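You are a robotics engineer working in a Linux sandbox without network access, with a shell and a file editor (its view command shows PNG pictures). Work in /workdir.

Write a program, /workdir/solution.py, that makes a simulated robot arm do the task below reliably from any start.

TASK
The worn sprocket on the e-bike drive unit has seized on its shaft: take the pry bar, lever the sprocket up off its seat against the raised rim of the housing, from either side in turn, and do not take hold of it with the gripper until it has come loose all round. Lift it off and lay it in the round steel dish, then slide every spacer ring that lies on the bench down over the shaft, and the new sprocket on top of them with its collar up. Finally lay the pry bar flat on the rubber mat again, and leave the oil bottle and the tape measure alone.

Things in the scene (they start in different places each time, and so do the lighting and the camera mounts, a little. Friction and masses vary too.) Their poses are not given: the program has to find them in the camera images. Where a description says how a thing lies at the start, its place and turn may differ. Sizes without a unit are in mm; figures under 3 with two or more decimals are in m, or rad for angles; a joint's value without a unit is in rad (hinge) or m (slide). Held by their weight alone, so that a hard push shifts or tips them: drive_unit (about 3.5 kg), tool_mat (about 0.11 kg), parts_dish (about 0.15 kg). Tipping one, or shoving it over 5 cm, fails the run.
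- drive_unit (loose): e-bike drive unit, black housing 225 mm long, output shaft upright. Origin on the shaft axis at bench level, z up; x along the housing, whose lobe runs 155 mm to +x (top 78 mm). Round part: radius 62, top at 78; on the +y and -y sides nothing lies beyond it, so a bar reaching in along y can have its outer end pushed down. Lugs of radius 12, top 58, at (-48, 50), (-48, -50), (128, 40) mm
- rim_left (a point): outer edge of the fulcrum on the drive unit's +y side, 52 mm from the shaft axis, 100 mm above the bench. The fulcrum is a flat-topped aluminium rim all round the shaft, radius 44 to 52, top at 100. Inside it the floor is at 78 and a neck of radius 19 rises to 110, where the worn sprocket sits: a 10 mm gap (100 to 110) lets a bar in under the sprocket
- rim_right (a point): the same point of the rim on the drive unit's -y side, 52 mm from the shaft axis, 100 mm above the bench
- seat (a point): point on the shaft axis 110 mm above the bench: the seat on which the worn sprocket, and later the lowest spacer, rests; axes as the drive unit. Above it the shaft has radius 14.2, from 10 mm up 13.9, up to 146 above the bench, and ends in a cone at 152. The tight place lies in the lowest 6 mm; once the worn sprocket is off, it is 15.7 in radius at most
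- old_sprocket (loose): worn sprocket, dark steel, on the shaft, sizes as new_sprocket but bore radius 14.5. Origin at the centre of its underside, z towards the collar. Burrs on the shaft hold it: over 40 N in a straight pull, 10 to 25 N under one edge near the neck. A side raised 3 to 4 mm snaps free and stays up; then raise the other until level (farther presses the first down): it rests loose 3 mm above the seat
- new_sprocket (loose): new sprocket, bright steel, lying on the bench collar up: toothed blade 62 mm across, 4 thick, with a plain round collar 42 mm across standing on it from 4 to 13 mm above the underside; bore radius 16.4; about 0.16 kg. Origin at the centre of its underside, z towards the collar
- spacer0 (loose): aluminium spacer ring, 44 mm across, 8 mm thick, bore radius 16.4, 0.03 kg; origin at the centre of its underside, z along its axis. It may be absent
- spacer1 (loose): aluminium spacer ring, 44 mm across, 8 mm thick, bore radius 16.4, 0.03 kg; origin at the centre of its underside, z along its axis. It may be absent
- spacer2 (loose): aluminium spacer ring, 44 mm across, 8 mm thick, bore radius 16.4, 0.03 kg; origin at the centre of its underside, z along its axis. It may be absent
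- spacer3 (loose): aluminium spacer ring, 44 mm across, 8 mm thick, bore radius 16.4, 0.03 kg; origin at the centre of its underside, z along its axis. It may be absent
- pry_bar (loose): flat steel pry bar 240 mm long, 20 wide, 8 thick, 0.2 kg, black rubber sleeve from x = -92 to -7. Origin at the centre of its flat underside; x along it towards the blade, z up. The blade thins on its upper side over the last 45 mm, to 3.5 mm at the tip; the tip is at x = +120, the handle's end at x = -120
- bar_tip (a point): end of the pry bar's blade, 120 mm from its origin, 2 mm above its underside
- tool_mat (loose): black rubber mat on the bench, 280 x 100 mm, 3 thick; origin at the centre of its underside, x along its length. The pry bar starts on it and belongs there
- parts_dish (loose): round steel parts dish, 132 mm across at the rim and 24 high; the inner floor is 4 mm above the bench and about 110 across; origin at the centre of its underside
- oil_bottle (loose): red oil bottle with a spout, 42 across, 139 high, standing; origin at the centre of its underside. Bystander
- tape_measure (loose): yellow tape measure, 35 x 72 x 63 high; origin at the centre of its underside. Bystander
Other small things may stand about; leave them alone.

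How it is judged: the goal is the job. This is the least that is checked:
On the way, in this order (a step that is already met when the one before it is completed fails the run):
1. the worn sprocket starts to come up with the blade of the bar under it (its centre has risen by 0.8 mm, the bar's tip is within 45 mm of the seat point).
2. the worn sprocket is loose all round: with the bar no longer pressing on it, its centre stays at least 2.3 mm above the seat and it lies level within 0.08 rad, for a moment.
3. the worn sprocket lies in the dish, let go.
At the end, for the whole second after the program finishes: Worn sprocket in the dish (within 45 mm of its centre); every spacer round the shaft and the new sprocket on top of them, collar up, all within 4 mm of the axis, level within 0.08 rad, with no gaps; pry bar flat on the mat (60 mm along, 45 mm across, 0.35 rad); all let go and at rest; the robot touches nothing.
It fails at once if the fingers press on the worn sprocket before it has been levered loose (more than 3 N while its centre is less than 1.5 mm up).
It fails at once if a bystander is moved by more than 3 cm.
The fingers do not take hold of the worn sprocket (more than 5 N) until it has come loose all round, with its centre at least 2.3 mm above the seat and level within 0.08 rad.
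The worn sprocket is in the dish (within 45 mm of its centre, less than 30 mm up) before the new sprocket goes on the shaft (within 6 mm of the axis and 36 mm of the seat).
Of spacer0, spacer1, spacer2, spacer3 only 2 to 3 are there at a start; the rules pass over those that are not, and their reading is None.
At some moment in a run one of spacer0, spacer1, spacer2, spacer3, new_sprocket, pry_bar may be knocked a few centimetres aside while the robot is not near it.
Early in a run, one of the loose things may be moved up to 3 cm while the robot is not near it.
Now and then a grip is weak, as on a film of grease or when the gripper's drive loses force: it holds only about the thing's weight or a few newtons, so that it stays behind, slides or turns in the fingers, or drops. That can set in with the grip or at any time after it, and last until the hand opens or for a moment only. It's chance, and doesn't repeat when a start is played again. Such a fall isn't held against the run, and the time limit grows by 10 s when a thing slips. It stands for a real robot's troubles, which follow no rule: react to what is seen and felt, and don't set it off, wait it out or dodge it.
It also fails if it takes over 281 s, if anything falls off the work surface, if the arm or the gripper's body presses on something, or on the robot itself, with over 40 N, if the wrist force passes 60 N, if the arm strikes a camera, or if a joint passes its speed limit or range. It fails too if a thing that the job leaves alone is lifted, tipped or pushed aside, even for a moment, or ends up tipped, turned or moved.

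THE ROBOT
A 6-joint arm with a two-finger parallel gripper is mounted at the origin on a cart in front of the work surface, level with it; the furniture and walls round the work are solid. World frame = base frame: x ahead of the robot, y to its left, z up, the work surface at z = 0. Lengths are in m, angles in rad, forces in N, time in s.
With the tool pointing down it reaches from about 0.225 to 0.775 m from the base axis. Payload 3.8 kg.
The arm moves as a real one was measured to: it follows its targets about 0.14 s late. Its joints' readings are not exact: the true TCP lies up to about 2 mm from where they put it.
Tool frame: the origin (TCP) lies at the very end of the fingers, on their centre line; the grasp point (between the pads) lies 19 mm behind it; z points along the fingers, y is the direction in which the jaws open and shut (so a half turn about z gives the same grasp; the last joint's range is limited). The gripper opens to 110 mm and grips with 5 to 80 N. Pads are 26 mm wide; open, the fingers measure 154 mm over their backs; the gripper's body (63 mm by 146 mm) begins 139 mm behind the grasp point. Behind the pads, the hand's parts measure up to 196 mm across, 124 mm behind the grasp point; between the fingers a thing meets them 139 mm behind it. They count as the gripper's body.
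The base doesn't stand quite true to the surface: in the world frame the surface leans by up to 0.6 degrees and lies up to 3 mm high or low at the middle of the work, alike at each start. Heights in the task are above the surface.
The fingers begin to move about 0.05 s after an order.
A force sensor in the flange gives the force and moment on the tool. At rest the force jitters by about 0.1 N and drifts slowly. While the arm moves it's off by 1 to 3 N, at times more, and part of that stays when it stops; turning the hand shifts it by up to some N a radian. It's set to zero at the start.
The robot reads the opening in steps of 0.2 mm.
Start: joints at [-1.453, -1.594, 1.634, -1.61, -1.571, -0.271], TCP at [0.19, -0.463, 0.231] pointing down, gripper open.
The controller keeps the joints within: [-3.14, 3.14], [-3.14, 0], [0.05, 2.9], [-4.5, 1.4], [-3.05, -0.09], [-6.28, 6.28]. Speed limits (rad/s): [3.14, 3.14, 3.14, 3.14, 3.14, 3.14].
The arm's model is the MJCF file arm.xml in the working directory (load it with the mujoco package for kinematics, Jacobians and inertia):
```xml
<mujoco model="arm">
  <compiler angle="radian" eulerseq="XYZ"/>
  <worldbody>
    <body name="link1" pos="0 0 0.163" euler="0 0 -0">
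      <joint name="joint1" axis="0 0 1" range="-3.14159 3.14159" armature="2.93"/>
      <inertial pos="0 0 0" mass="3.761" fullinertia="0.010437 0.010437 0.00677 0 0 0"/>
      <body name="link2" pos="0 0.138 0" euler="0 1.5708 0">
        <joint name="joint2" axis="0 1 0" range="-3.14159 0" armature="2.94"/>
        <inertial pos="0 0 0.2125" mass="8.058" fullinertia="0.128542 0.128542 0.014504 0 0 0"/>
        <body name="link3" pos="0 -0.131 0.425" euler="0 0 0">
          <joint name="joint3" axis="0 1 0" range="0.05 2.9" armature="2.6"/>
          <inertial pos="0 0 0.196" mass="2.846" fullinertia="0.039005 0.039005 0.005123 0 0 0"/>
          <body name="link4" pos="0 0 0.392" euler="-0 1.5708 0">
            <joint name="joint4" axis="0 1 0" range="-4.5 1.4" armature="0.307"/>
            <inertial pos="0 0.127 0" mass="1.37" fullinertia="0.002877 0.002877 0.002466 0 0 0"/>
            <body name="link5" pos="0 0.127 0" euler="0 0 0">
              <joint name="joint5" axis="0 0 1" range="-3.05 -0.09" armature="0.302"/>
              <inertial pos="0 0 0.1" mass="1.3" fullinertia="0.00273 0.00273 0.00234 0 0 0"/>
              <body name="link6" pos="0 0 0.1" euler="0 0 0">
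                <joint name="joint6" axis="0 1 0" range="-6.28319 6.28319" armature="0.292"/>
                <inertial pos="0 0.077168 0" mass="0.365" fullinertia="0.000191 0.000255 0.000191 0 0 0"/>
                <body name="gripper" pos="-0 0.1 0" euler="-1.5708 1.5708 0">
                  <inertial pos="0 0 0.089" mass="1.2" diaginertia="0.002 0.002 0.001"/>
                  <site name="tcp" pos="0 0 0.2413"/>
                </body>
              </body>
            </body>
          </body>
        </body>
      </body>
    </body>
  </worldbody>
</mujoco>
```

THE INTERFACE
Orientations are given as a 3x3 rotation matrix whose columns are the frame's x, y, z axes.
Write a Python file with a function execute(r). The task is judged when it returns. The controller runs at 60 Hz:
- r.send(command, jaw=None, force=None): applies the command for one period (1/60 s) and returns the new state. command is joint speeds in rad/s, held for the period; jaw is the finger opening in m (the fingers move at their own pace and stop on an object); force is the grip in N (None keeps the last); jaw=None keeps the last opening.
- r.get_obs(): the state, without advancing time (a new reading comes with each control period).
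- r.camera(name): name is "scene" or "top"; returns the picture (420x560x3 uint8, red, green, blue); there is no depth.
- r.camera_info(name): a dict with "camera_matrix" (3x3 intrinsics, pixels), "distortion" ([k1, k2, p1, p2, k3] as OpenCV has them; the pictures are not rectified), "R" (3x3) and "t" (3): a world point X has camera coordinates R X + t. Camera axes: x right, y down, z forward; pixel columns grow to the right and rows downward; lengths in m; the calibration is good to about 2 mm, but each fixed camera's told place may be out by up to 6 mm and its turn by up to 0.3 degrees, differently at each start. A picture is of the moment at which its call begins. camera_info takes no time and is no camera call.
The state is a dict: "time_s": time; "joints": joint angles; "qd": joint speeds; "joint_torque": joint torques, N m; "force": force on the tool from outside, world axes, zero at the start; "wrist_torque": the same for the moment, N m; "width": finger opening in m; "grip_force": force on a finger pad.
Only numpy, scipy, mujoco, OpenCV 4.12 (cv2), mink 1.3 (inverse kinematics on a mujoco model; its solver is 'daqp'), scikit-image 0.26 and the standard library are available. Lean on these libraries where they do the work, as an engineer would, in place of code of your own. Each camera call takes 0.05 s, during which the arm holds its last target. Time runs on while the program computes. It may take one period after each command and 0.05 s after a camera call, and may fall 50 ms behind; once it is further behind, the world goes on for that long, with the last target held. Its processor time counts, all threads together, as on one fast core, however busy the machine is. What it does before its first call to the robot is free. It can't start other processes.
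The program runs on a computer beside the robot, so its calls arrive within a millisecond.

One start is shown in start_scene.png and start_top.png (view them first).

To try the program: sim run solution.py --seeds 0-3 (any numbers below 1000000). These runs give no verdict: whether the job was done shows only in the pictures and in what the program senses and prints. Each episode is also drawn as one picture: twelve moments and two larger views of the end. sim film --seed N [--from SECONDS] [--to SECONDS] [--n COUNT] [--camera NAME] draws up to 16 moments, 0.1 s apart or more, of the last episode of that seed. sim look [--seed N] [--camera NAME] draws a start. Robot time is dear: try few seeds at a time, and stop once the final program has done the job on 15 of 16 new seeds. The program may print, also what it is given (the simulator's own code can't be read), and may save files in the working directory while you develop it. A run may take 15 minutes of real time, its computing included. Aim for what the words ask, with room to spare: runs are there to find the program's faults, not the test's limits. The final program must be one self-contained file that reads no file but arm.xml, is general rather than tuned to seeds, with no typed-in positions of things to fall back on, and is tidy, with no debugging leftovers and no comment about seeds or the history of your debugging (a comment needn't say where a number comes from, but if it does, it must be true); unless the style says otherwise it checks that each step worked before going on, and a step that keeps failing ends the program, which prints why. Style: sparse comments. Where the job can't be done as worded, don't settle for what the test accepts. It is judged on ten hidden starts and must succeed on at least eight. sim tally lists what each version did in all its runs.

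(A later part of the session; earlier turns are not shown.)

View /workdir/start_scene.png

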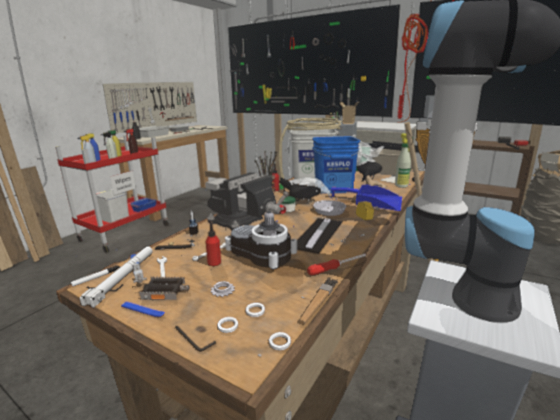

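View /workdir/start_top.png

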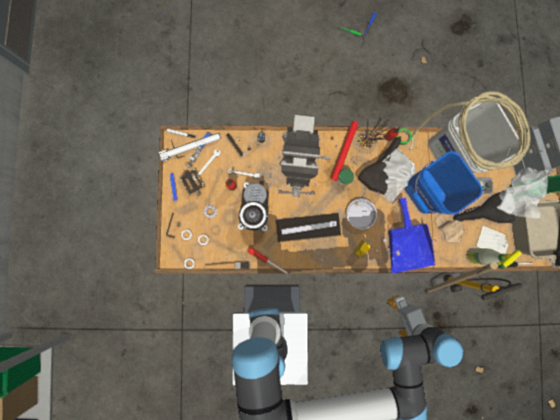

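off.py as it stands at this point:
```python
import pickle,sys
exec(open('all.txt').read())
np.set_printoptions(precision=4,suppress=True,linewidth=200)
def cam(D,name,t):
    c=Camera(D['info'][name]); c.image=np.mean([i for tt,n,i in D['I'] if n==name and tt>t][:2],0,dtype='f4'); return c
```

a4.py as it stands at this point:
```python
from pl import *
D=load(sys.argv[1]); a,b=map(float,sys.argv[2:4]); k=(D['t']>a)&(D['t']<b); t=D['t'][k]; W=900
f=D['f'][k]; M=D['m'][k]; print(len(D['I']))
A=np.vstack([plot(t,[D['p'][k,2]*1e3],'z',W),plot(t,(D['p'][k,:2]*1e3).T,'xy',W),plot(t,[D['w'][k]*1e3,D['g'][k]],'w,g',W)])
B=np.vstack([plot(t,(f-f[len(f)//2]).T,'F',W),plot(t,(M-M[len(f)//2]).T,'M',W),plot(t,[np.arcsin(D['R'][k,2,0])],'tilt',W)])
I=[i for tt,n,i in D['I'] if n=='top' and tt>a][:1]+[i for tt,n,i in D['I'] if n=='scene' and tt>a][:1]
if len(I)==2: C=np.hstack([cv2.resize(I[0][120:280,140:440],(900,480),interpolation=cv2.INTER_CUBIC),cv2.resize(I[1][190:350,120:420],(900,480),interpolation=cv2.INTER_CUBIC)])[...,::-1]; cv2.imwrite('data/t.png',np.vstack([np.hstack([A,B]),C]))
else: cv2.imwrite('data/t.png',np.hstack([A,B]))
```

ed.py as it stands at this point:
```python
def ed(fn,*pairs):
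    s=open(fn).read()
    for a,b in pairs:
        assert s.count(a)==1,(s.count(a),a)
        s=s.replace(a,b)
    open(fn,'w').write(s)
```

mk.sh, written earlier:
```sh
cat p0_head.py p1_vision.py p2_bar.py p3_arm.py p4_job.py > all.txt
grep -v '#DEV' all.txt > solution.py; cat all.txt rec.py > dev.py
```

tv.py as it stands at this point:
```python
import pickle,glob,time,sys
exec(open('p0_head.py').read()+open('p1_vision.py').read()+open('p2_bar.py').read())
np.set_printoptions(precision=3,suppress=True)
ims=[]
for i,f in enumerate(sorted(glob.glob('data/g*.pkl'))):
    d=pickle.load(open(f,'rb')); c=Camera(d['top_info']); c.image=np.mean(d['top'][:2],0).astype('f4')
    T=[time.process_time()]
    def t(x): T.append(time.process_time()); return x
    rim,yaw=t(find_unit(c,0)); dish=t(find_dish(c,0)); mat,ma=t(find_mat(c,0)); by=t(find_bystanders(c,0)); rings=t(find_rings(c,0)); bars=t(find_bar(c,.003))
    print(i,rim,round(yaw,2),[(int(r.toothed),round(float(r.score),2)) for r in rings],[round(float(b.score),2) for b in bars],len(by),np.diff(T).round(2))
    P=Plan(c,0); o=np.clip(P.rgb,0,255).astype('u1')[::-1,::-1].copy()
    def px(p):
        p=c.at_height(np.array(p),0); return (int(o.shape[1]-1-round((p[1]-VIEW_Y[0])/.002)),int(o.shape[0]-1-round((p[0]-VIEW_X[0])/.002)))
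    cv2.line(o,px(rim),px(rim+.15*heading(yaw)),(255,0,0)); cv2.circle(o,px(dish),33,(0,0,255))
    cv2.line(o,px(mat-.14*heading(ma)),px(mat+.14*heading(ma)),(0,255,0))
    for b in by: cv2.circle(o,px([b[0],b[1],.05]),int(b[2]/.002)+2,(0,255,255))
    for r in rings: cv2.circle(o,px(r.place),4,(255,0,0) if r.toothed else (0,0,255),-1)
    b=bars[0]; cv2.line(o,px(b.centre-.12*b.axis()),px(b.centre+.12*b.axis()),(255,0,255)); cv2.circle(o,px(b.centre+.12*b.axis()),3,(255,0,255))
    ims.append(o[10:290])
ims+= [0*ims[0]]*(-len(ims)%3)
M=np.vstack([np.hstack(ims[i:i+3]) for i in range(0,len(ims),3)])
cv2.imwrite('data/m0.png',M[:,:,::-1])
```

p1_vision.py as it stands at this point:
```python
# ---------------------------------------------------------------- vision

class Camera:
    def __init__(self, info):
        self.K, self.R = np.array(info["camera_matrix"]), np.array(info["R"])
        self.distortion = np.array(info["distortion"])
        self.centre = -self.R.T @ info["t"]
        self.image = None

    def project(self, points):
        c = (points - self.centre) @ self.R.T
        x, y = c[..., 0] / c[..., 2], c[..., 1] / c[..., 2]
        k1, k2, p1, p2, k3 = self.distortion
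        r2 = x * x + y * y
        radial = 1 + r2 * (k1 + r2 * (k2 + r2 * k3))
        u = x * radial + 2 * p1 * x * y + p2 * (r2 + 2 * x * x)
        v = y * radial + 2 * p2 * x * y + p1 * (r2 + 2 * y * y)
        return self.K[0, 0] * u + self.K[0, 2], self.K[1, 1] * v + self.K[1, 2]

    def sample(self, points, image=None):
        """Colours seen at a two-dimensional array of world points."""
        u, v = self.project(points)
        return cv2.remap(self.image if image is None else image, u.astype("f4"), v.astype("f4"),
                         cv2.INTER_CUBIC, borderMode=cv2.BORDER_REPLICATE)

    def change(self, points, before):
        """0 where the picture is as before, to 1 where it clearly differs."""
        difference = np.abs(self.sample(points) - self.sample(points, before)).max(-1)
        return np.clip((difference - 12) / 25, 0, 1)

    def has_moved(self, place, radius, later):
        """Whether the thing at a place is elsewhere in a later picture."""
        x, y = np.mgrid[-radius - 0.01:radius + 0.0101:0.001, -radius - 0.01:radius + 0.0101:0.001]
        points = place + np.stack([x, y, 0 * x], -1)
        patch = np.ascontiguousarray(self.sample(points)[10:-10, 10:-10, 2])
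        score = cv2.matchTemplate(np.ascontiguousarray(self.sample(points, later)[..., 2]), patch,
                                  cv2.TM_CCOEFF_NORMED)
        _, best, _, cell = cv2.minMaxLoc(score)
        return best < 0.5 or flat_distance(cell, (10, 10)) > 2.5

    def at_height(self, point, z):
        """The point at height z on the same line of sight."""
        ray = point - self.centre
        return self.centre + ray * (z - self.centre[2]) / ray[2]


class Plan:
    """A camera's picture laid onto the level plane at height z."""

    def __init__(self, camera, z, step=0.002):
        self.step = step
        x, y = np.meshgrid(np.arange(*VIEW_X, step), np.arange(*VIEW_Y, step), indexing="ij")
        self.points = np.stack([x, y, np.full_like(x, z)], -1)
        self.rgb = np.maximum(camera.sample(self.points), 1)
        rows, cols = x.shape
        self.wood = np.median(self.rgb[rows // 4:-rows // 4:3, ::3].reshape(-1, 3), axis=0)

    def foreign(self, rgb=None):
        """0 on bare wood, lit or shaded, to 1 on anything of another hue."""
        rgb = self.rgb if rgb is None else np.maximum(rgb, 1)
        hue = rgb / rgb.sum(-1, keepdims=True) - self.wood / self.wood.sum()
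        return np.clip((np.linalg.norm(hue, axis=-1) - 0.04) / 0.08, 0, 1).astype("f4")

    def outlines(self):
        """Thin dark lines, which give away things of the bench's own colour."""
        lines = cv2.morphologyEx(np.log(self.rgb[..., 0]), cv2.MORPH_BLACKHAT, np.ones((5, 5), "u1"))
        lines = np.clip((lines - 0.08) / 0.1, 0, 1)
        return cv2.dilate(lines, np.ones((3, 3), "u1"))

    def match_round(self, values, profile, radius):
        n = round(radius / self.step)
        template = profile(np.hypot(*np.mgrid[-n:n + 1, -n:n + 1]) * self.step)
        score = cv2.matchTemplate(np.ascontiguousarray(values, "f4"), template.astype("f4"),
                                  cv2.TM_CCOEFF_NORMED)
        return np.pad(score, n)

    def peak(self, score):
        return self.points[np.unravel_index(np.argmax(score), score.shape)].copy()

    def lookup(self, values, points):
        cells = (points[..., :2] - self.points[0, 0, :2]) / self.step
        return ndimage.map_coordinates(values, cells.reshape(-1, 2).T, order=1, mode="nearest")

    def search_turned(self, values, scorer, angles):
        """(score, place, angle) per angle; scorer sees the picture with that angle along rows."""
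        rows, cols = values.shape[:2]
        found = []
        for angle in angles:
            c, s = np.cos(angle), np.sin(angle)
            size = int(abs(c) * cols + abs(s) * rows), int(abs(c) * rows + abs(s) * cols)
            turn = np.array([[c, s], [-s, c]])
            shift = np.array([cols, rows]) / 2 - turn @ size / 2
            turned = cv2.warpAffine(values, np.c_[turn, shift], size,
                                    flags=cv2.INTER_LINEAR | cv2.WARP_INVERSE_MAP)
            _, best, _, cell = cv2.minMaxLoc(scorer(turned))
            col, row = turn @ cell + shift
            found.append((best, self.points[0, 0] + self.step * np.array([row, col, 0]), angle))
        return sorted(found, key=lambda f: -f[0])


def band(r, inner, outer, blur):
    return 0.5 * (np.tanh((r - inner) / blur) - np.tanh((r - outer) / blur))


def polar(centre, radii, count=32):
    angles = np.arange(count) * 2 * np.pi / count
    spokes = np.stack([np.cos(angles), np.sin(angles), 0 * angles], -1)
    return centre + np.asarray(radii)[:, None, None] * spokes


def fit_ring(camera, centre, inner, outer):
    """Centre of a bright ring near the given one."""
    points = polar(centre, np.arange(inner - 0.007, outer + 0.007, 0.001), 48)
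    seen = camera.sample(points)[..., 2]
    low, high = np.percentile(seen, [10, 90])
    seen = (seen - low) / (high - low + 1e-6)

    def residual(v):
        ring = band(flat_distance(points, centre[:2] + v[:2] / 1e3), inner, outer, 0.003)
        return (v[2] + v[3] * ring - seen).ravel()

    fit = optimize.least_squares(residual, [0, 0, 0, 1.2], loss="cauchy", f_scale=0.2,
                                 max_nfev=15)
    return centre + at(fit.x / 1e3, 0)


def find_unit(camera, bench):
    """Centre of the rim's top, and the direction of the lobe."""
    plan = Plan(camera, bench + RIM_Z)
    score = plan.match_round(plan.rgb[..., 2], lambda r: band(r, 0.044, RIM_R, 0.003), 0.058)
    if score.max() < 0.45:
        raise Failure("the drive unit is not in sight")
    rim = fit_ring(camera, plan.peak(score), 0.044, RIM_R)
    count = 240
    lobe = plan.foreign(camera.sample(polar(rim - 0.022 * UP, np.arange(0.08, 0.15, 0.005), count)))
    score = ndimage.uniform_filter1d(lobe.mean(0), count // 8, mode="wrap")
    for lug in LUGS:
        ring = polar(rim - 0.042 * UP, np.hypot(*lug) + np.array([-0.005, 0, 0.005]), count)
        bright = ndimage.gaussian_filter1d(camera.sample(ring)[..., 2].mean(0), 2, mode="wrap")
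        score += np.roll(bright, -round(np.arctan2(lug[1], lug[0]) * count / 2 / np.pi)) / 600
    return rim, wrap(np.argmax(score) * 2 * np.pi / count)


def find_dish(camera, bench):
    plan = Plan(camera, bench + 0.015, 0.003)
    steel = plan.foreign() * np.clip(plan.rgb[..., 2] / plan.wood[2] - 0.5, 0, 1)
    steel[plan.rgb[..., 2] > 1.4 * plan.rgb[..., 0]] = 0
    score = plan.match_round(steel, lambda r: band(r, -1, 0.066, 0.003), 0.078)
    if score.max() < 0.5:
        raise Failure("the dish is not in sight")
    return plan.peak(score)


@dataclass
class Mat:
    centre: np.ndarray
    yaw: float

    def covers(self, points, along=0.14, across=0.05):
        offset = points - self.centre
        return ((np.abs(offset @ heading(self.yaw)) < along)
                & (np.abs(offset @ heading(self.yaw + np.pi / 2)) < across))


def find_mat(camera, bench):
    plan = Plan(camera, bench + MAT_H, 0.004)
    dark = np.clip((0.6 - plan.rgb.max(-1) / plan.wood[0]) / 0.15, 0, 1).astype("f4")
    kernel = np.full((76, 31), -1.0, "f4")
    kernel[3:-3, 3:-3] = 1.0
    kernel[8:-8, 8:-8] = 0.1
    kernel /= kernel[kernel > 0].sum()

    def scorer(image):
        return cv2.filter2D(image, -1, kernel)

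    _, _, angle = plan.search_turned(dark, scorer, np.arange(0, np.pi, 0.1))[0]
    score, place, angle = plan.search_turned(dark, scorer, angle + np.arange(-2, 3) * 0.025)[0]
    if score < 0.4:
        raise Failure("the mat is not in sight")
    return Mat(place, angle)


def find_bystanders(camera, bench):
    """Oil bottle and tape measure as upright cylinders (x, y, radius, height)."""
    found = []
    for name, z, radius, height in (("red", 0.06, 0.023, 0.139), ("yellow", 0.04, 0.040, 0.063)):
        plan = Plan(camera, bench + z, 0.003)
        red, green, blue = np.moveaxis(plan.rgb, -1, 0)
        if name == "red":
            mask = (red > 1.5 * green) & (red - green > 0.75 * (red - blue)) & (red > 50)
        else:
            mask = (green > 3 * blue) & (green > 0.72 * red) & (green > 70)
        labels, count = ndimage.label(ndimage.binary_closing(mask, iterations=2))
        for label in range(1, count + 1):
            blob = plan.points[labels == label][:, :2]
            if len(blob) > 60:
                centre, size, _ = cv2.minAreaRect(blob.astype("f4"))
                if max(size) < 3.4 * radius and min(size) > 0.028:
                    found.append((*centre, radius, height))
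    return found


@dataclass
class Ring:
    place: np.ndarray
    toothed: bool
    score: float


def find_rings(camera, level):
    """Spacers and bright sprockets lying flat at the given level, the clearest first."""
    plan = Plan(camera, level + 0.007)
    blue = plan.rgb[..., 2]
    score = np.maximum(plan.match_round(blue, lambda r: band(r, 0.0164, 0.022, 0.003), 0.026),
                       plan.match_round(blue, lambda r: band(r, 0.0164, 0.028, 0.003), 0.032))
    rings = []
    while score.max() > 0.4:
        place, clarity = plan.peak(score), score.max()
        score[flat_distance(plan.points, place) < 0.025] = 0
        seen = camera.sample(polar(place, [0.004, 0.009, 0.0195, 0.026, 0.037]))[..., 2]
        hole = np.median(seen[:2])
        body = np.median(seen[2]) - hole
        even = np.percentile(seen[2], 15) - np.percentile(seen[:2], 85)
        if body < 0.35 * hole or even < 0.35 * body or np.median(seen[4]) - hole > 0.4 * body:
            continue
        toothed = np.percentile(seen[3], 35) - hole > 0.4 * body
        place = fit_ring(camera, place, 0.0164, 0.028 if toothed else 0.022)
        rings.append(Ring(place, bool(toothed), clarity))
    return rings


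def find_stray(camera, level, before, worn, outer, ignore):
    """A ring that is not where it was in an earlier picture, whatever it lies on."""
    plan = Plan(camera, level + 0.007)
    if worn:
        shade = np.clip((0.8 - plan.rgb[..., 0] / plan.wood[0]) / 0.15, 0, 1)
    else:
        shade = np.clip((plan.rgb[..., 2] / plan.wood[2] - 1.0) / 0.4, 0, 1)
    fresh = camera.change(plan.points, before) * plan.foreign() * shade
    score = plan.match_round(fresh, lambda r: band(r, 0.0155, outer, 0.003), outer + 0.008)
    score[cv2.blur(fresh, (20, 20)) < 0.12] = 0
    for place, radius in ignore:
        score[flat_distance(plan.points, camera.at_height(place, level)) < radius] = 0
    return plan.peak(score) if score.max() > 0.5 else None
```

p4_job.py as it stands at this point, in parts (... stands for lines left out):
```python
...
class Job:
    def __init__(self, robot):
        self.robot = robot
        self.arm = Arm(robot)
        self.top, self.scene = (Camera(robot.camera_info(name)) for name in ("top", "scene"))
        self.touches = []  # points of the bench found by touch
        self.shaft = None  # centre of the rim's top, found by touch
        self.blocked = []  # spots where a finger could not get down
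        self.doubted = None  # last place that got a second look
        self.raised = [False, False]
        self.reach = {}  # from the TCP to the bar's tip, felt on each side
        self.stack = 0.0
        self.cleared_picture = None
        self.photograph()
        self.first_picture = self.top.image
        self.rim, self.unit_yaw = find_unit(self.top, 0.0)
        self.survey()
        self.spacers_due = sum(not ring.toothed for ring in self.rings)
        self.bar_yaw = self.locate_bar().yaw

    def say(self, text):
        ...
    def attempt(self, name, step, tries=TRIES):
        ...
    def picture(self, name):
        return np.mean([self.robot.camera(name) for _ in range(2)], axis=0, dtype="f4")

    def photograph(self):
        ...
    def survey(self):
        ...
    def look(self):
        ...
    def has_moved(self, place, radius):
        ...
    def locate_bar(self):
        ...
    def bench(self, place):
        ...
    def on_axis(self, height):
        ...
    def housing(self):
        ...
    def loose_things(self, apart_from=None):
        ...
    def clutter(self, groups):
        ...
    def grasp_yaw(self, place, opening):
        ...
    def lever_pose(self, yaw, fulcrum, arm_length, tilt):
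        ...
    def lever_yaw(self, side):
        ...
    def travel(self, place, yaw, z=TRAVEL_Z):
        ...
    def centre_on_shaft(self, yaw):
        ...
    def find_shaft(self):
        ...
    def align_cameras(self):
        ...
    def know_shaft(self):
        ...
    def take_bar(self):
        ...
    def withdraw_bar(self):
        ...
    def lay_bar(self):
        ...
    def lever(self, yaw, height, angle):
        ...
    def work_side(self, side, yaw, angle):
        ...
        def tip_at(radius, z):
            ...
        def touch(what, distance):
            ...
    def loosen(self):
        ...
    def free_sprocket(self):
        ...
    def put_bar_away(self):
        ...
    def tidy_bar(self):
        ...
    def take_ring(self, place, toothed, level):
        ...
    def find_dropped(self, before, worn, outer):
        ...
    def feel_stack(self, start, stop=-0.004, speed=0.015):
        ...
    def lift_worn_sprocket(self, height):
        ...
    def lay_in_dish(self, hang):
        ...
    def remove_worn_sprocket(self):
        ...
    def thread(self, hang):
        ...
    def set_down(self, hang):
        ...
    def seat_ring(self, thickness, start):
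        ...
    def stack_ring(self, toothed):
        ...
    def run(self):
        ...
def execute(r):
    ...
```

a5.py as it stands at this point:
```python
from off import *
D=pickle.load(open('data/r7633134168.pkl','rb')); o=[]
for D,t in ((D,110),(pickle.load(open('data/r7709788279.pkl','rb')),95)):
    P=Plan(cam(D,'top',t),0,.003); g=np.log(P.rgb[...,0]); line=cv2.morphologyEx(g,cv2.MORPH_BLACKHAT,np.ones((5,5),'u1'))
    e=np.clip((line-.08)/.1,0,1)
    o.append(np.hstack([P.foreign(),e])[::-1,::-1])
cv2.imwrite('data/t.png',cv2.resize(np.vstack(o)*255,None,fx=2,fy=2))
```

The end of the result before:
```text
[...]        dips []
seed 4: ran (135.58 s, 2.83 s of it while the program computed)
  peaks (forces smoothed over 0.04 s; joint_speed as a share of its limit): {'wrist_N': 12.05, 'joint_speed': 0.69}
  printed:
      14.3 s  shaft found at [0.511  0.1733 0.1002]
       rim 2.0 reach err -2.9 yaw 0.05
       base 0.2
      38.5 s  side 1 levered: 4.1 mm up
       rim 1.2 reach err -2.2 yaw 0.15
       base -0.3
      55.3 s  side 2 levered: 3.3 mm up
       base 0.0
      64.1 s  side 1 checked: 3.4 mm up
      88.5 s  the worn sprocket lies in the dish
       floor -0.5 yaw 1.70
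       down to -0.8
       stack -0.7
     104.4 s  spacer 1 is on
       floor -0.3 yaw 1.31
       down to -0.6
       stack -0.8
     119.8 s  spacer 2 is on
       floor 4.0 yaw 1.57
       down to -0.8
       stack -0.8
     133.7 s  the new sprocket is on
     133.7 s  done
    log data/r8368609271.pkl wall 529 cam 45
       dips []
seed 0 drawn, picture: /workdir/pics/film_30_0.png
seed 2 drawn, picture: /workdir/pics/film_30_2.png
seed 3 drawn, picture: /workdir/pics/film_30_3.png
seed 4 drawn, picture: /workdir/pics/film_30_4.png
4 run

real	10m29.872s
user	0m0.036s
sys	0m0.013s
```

```bash
cd /workdir; cat > a6.py <<'E'
from off import *
rows=[]
for f,ts in (('data/r8383805024.pkl',(72,129,145)),('data/r8449294579.pkl',(72,153,168))):
    D=pickle.load(open(f,'rb')); first=cam(D,'top',-1).image; row=[]
    for t in ts:
        c=cam(D,'top',t); m=find_mat(c,0); b=find_bar(c,.003,first,m); print(t,m,b)
        row.append(cv2.resize(c.image[150:280,150:410],(624,312),interpolation=cv2.INTER_CUBIC))
    rows.append(np.hstack(row))
    W=np.array(D['W']); t=D['L'][:,0]; print(np.diff(np.interp(np.arange(0,170,5),t,W)).round()/5)
a=cam(D,'scene',85); b=cam(D,'scene',87); print([ (round(t,1),n) for t,n,i in D['I'] if 84<t<95])
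ims=[i for t,n,i in D['I'] if 84<t<92 and n=='scene'][::2]
rows.append(np.hstack([cv2.resize(i[240:370,120:380],(624,312),interpolation=cv2.INTER_CUBIC) for i in ims[:3]]))
cv2.imwrite('data/t.png',np.vstack(rows).clip(0,255).astype('u1')[...,::-1])
E
python a6.py
```

View /workdir/data/t.png

```text
72 Mat(centre=array([ 0.4162, -0.2464,  0.003 ]), yaw=np.float64(1.5)) Bar(centre=array([ 0.3851, -0.2078,  0.011 ]), yaw=np.float64(1.4662803025423343), pitch=np.float64(0.0), score=np.float64(0.9290426199819859))
129 Mat(centre=array([ 0.4162, -0.2464,  0.003 ]), yaw=np.float64(1.5)) Bar(centre=array([ 0.3851, -0.2079,  0.011 ]), yaw=np.float64(1.4661751260061577), pitch=np.float64(0.0), score=np.float64(0.9279571784196976))
145 Mat(centre=array([ 0.4162, -0.2464,  0.003 ]), yaw=np.float64(1.5)) Bar(centre=array([ 0.4158, -0.2472,  0.011 ]), yaw=np.float64(1.4894544540802614), pitch=np.float64(0.0), score=np.float64(0.944334767935112))
[3.2 3.  3.6 4.2 5.2 3.6 5.8 5.4 5.2 4.4 4.  2.6 3.8 2.6 3.8 3.  1.4 3.6 3.2 2.2 4.  2.8 2.8 4.8 3.8 2.6 3.6 5.6 3.  0.8 0.  0.  0. ]
72 Mat(centre=array([ 0.4272, -0.2846,  0.003 ]), yaw=np.float64(1.5750000000000002)) Bar(centre=array([ 0.4021, -0.2041,  0.011 ]), yaw=np.float64(7.865485099648874), pitch=np.float64(0.0), score=np.float64(0.8968127661396175))
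153 Mat(centre=array([ 0.4272, -0.2846,  0.003 ]), yaw=np.float64(1.5750000000000002)) Bar(centre=array([ 0.4021, -0.204 ,  0.011 ]), yaw=np.float64(7.865415467638082), pitch=np.float64(0.0), score=np.float64(0.8970560651812757))
168 Mat(centre=array([ 0.4312, -0.2845,  0.003 ]), yaw=np.float64(1.5750000000000002)) Bar(centre=array([ 0.4266, -0.2806,  0.011 ]), yaw=np.float64(1.563854061092635), pitch=np.float64(0.0), score=np.float64(0.9282088699151568))
[2.6 3.8 3.8 4.  4.8 3.6 5.8 5.6 5.2 5.2 4.  2.8 3.8 3.8 4.  3.4 2.2 2.8 2.6 3.4 2.  4.  3.2 3.2 3.  3.  3.4 2.  3.8 4.  3.4 3.2 2.8]
[(86.0, 'top'), (86.0, 'top'), (86.1, 'scene'), (86.1, 'scene'), (88.3, 'scene'), (88.3, 'scene'), (90.4, 'top'), (90.5, 'top'), (90.5, 'scene'), (90.6, 'scene')]
```

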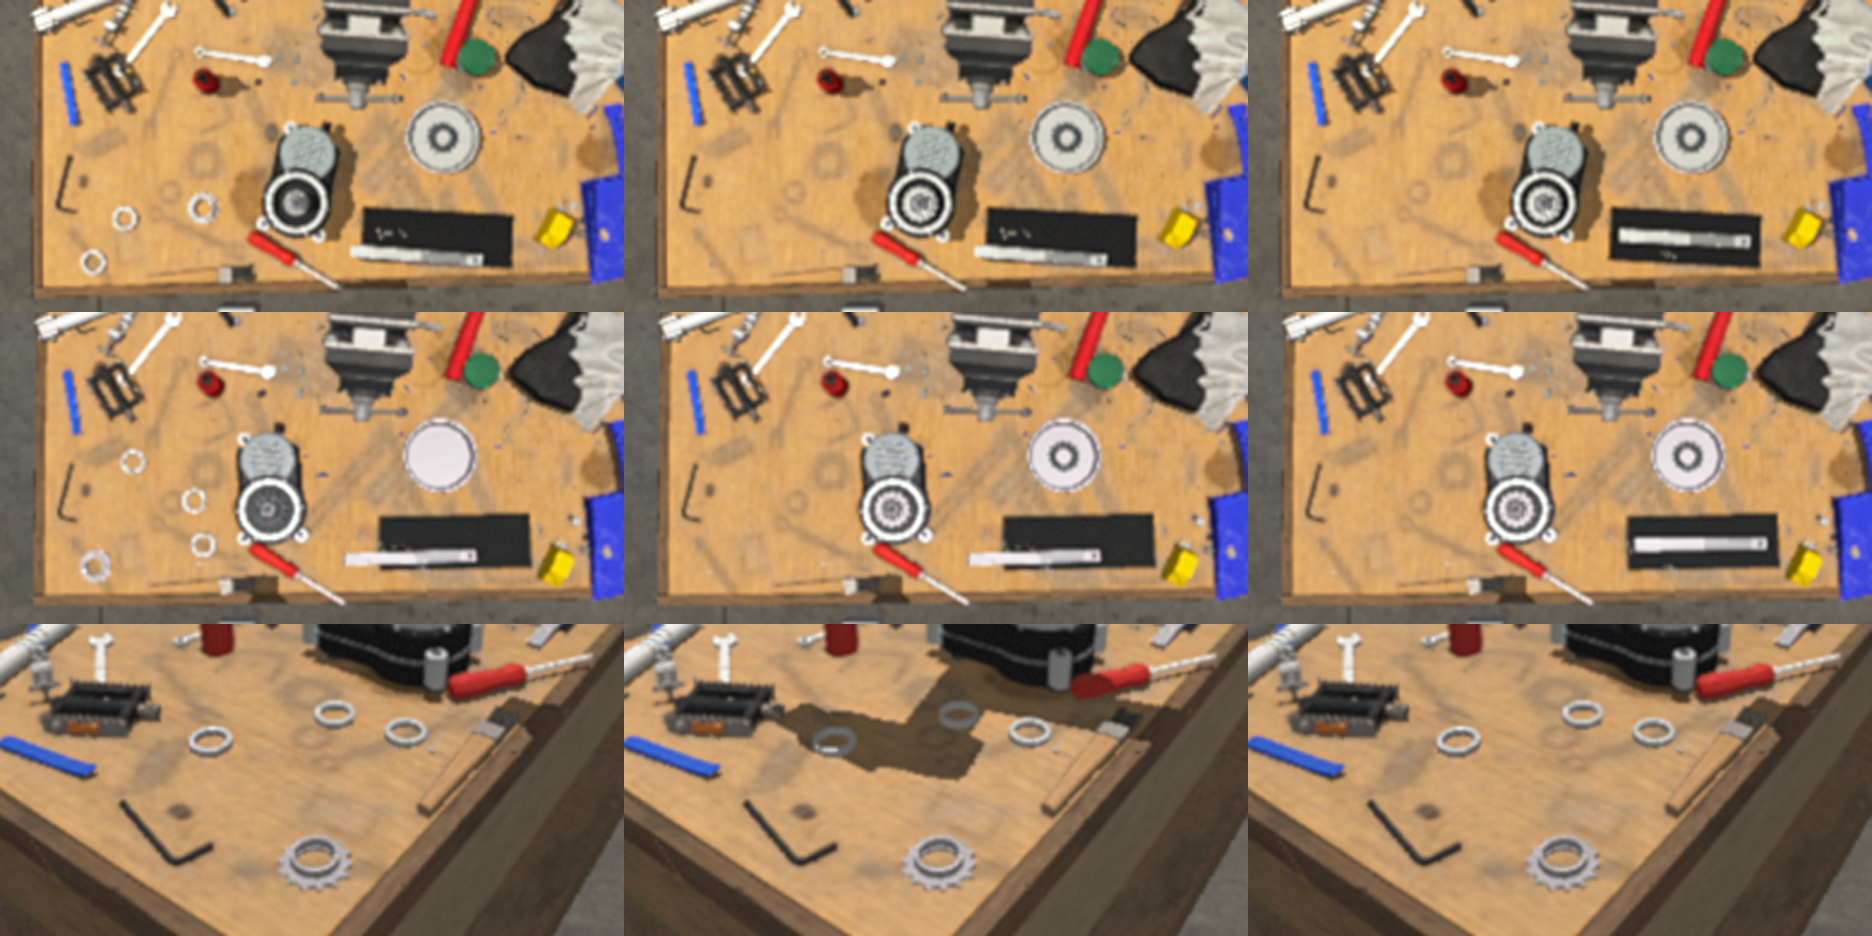

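```bash
cd /workdir; sim film --seed 3 --from 66 --to 75 --n 12 --camera scene; python a4.py data/r8449294579.pkl 62 75; python - <<'E'
import cv2,glob,os
f=max(glob.glob('/workdir/pics/*.png'),key=os.path.getmtime); print(f,cv2.imread(f).shape); os.system(f'cp {f} /workdir/data/u.png')
E
```

View /workdir/data/t.png

View /workdir/data/u.png

```text
picture: /workdir/pics/part_0_3.png
60
/workdir/pics/part_0_3.png (675, 1200, 3)
```

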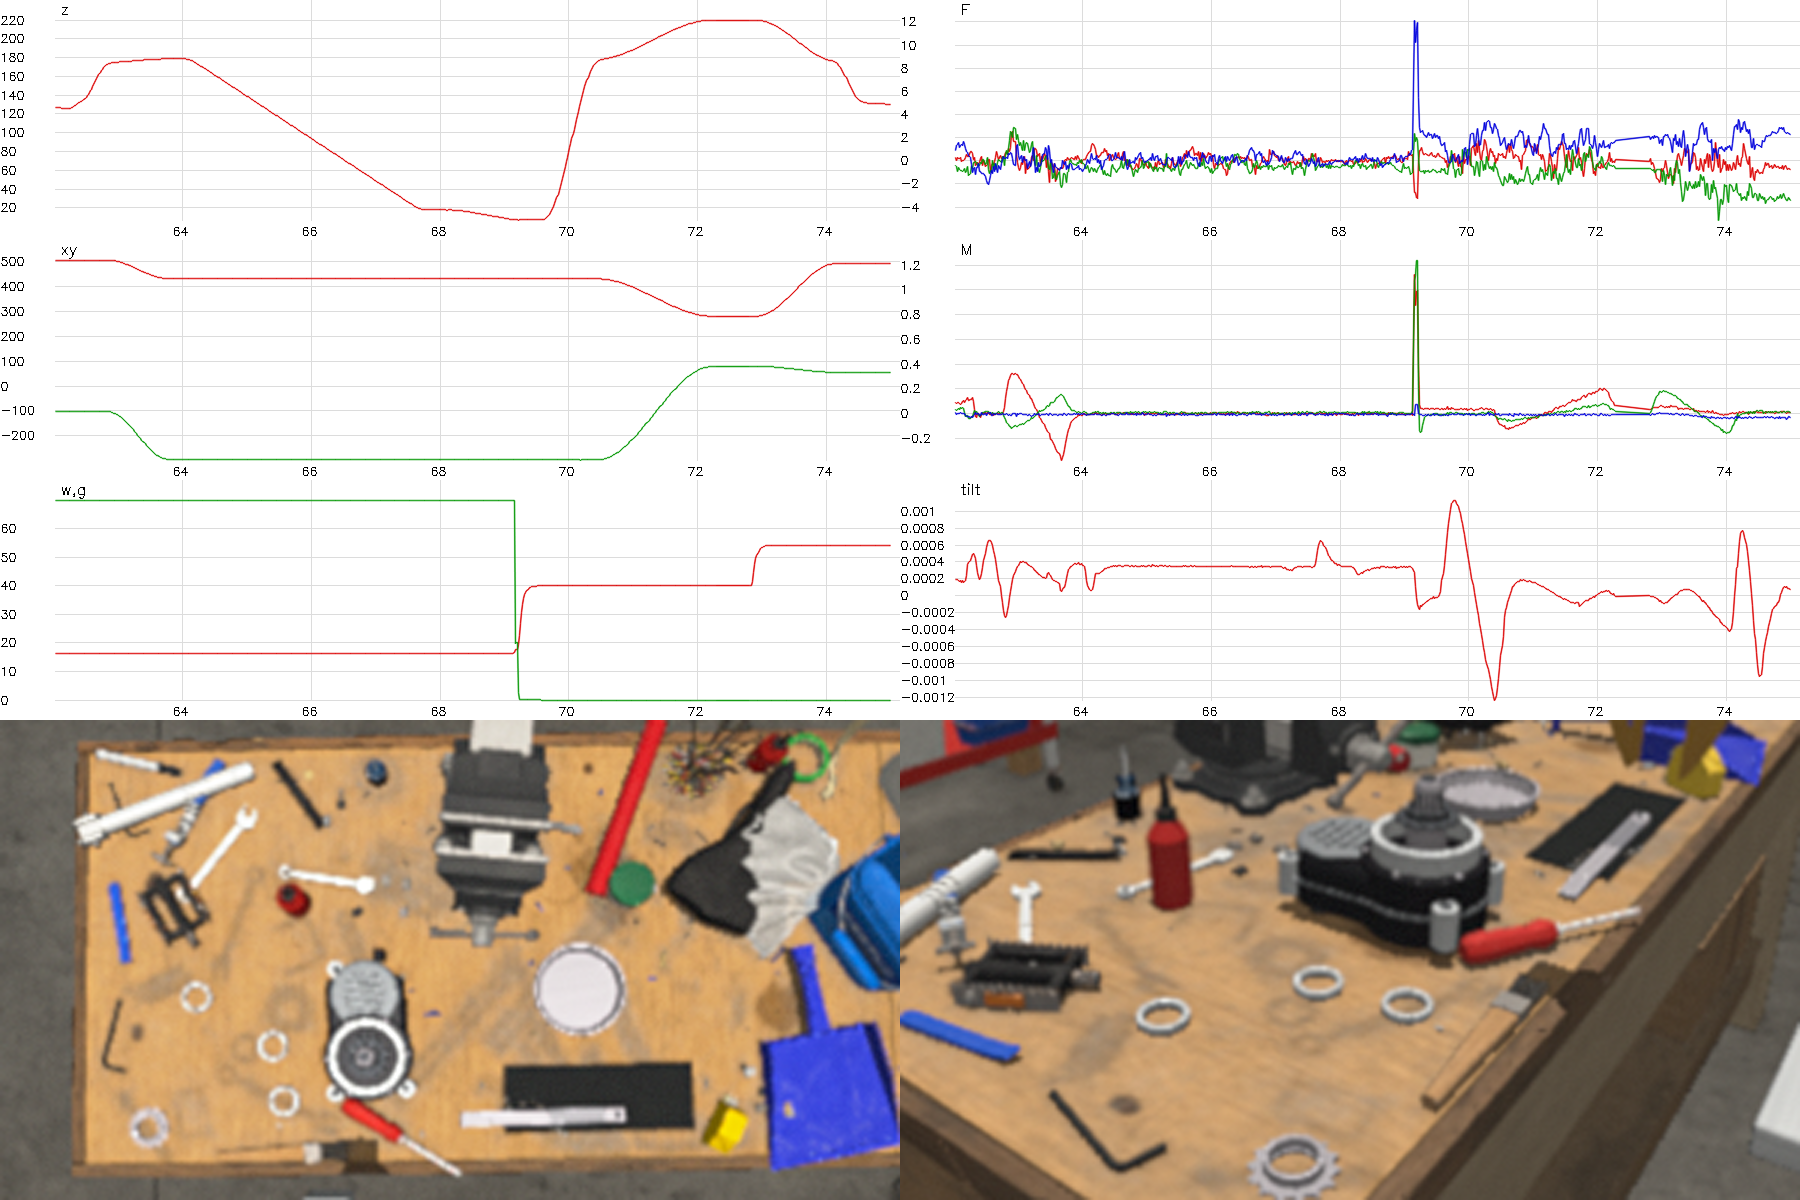

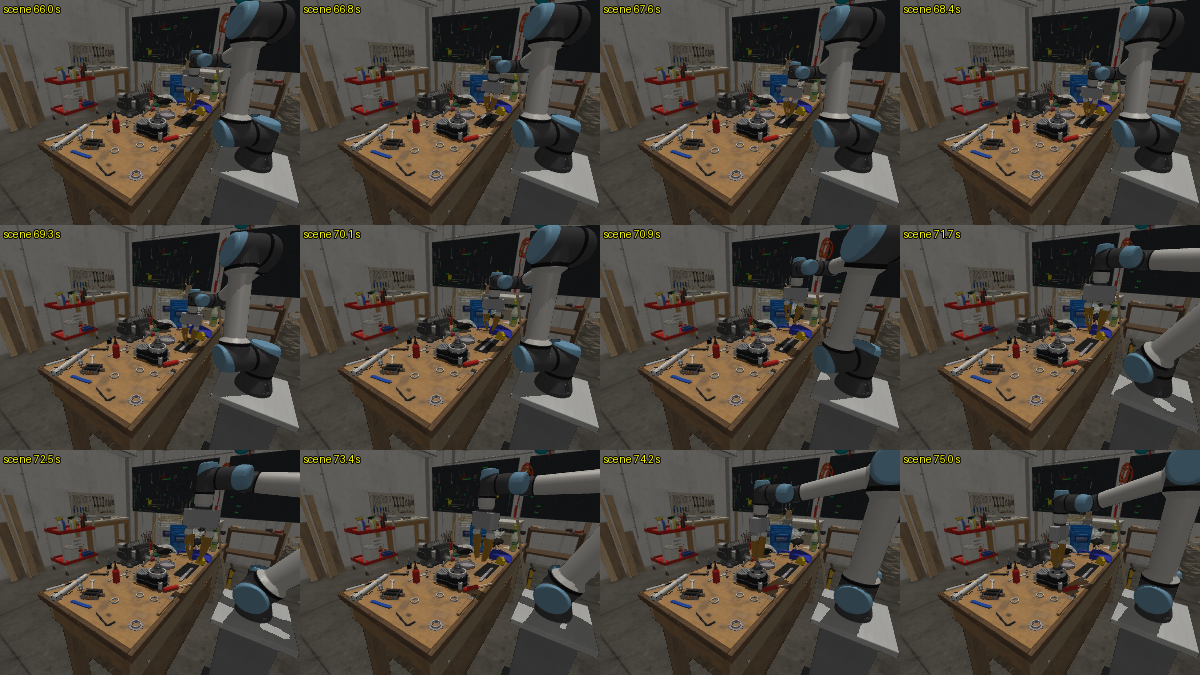

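```bash
cd /workdir; python - <<'E'
from ed import ed
ed('p1_vision.py',('''        patch = np.ascontiguousarray(self.sample(points)[10:-10, 10:-10, 2])
        score = cv2.matchTemplate(np.ascontiguousarray(self.sample(points, later)[..., 2]), patch,
                                  cv2.TM_CCOEFF_NORMED)
        _, best, _, cell = cv2.minMaxLoc(score)
        return best < 0.5 or flat_distance(cell, (10, 10)) > 2.5
''','''        then, now = self.sample(points)[10:-10, 10:-10] + 10, self.sample(points, later) + 10
        # Hue is compared as well as brightness because the arm's shadow may fall on it.
        for feature in (lambda rgb: rgb[..., 2].copy(), lambda rgb: rgb[..., 2] / rgb[..., 0]):
            score = cv2.matchTemplate(feature(now), feature(then), cv2.TM_CCOEFF_NORMED)
            _, best, _, cell = cv2.minMaxLoc(score)
            if best > 0.5 and flat_distance(cell, (10, 10)) < 2.5:
                return False
        return True
'''),('''        x, y = np.mgrid[-radius - 0.01:radius + 0.0101:0.001, -radius - 0.01:radius + 0.0101:0.001]
''','''        n = round(radius * 1e3) + 10
        x, y = np.mgrid[-n:n + 1, -n:n + 1] / 1e3
'''))
ed('p4_job.py',('''np.mean([self.robot.camera(name) for _ in range(2)], axis=0, dtype="f4")''','''self.robot.camera(name).astype("f4")'''),
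('''        self.robot = robot
''','''        self.robot = robot
        globals()['JOB']=self #DEV
'''))
ed('off.py',("][:2],0","][:1],0"))
import pickle
for s,f in ((1,'7709788279'),(2,'8383805024'),(3,'8449294579'),(4,'8368609271')): print(s,round(pickle.load(open(f'data/r{f}.pkl','rb'))['info']['top']['t'][1],4))
keys={s:float(round(pickle.load(open(f'data/r{f}.pkl','rb'))['info']['top']['t'][1],4)) for s,f in ((1,'7709788279'),(2,'8383805024'),(3,'8449294579'),(4,'8368609271'))}
open('inj.py','w').write('''
_KEYS=%r
def _d(): return flat_distance(JOB.arm.place,JOB.rim)
def _what():
    a=JOB.arm
    if a.held is None: return None
    return 'bar' if a.squeeze==70 else 'spacer' if a.squeeze==25 else 'worn' if JOB.cleared_picture is None else 'new'
exec(open('plans.txt').read())
_send=_Rec.send
def _s(s,v,j=None,f=None):
    if not hasattr(s,'plan'):
        s.plan=list(PLANS[[k for k,x in _KEYS.items() if abs(x-s.info['top']['t'][1])<2e-4][0]]); s.until=-1; s.weak=False
    t=s.r.get_obs()['time_s']
    if s.plan and _what()==s.plan[0][0] and s.plan[0][1](JOB.arm):
        p=s.plan.pop(0); print('   INJECT',p[0],p[2],round(t,1),JOB.arm.place)
        if p[2]=='weak': s.weak=True
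        else: s.until=t+p[2]; s.j=JOB.arm.width+.009
    if t<s.until: j=s.j
    if s.weak:
        if j>.01: s.weak=False
        else: f=5
    return _send(s,v,j,f)
_Rec.send=_s
'''%keys)
E
cat > plans.txt <<'E'
PLANS={2:[('bar',lambda a:a.tilt>.25,.3),('worn',lambda a:_d()>.12,.25)],
3:[('bar',lambda a:a.yaw>3.4,.25),('spacer',lambda a:_d()<.04,.2)],
4:[('bar',lambda a:a.place[2]>.17 and _d()<.25,.25),('worn',lambda a:a.place[2]>.14,.25),('new',lambda a:a.place[2]>.17,.25)],
1:[('bar',lambda a:a.place[2]>.05,'weak'),('spacer',lambda a:a.place[2]>.17 and _d()<.075,.2)]}
E
echo 'cat dev.py inj.py > devi.py' >> mk.sh; sh mk.sh; time sim run devi.py --seeds 1-4 | grep -v -e '^       \(base\|floor\|down\|stack\)'
```

```text
1 0.588
2 0.6065
3 0.6014
4 0.6264
seed 1: stopped at 281.01 s: out of time (281.01 s, 2.85 s of it while the program computed)
  peaks (forces smoothed over 0.04 s; joint_speed as a share of its limit): {'wrist_N': 10.9, 'joint_speed': 0.75}
  printed:
      14.0 s  shaft found at [0.5261 0.1527 0.1   ]
       INJECT bar weak 21.6 [ 0.4402 -0.2575  0.0503]
       rim 2.4 reach err -3.2 yaw 0.10
      48.1 s  levering: the blade does not find the collar
       rim 2.0 reach err -2.4 yaw 0.10
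      69.3 s  side 1 levered: 3.2 mm up
       rim 1.3 reach err -4.2 yaw -0.10
      86.2 s  side 2 levered: 3.2 mm up
      94.5 s  side 1 checked: 1.7 mm up
       rim 1.5 reach err 0.0 yaw 0.10
     108.4 s  side 1 levered: 1.6 mm up
       rim 1.3 reach err 0.0 yaw 0.10
     122.8 s  side 1 levered: 1.8 mm up
     133.1 s  levering: the sprocket does not stay up
       rim 1.9 reach err -1.6 yaw 0.10
     154.0 s  side 1 levered: 1.7 mm up
       rim 1.4 reach err -0.0 yaw 0.10
     168.4 s  side 1 levered: 1.6 mm up
     178.6 s  levering: the sprocket does not stay up
       rim 1.9 reach err -2.0 yaw 0.10
     199.5 s  side 1 levered: 1.8 mm up
       rim 1.4 reach err -3.8 yaw -0.10
     212.3 s  side 2 checked: 3.1 mm up
       rim 1.2 reach err 0.0 yaw -0.10
     226.6 s  side 2 levered: 2.9 mm up
     234.9 s  side 1 checked: 2.1 mm up
     259.8 s  the worn sprocket lies in the dish
       INJECT spacer 0.2 266.7 [0.4949 0.2196 0.174 ]
     267.4 s  over the shaft: it slipped out of the fingers
     274.8 s  fitting a spacer: it is not on the shaft
    log data/r733038385.pkl wall 1143 cam 19
       dips []
seed 2: ran (96.28 s, 2.37 s of it while the program computed)
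  peaks (forces smoothed over 0.04 s; joint_speed as a share of its limit): {'wrist_N': 11.05, 'joint_speed': 0.59}
  printed:
      13.2 s  shaft found at [0.4852 0.0066 0.1015]
       rim 2.0 reach err -0.6 yaw 0.00
       INJECT bar 0.3 30.0 [ 0.4444 -0.1455  0.0765]
      32.9 s  levering: it slipped out of the fingers
      41.3 s  levering: poor grip, 16 N at 17 mm
      62.4 s  levering: the blade does not find the rim
       rim 2.2 reach err 0.0 yaw 0.00
      94.6 s  levering: the blade does not find the collar
    Stopped: levering did not work in 4 tries
    log data/r77190725.pkl wall 487 cam 24
       dips []
seed 3: ran (73.83 s, 2.56 s of it while the program computed)
  peaks (forces smoothed over 0.04 s; joint_speed as a share of its limit): {'wrist_N': 5.47, 'joint_speed': 0.59}
  printed:
      13.5 s  shaft found at [0.4945 0.0553 0.101 ]
       rim 2.2 reach err -0.2 yaw 0.00
      36.7 s  side 1 levered: 3.8 mm up
       INJECT bar 0.25 38.5 [0.4944 0.059  0.1749]
      41.5 s  levering: it slipped out of the fingers
      51.7 s  levering: poor grip, 0 N at 0 mm
      61.9 s  levering: poor grip, 0 N at 0 mm
      72.1 s  levering: poor grip, 0 N at 0 mm
    Stopped: levering did not work in 4 tries
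    log data/r9962971492.pkl wall 373 cam 15
       dips []
seed 4: ran (180.89 s, 4.06 s of it while the program computed)
  peaks (forces smoothed over 0.04 s; joint_speed as a share of its limit): {'wrist_N': 12.06, 'joint_speed': 0.67}
  printed:
      14.0 s  shaft found at [0.511  0.1733 0.1002]
       INJECT bar 0.25 23.3 [ 0.4554 -0.0657  0.1769]
      25.2 s  levering: it slipped out of the fingers
       rim 1.7 reach err -4.2 yaw 0.35
      47.3 s  side 1 levered: -0.7 mm up
       rim 2.0 reach err 0.0 yaw 0.35
      63.7 s  side 1 levered: 6.9 mm up
       rim -0.5 reach err -3.6 yaw 0.15
      80.5 s  side 2 levered: 3.0 mm up
      89.5 s  side 1 checked: 2.7 mm up
       INJECT worn 0.25 104.8 [0.5109 0.1734 0.1401]
     105.2 s  moving the worn sprocket: it slipped out of the fingers
     125.9 s  the worn sprocket lies in the dish
     141.7 s  spacer 1 is on
     156.9 s  spacer 2 is on
       INJECT new 0.25 162.7 [0.4097 0.3384 0.1704]
     165.0 s  fitting the new sprocket: it slipped out of the fingers
     179.0 s  the new sprocket is on
     179.0 s  done
    log data/r359227548.pkl wall 769 cam 29
       dips []
seed 1 drawn, picture: /workdir/pics/film_34_1.png
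seed 2 drawn, picture: /workdir/pics/film_34_2.png
seed 3 drawn, picture: /workdir/pics/film_34_3.png
seed 4 drawn, picture: /workdir/pics/film_34_4.png
4 run

real	19m24.710s
user	0m0.046s
sys	0m0.005s
```

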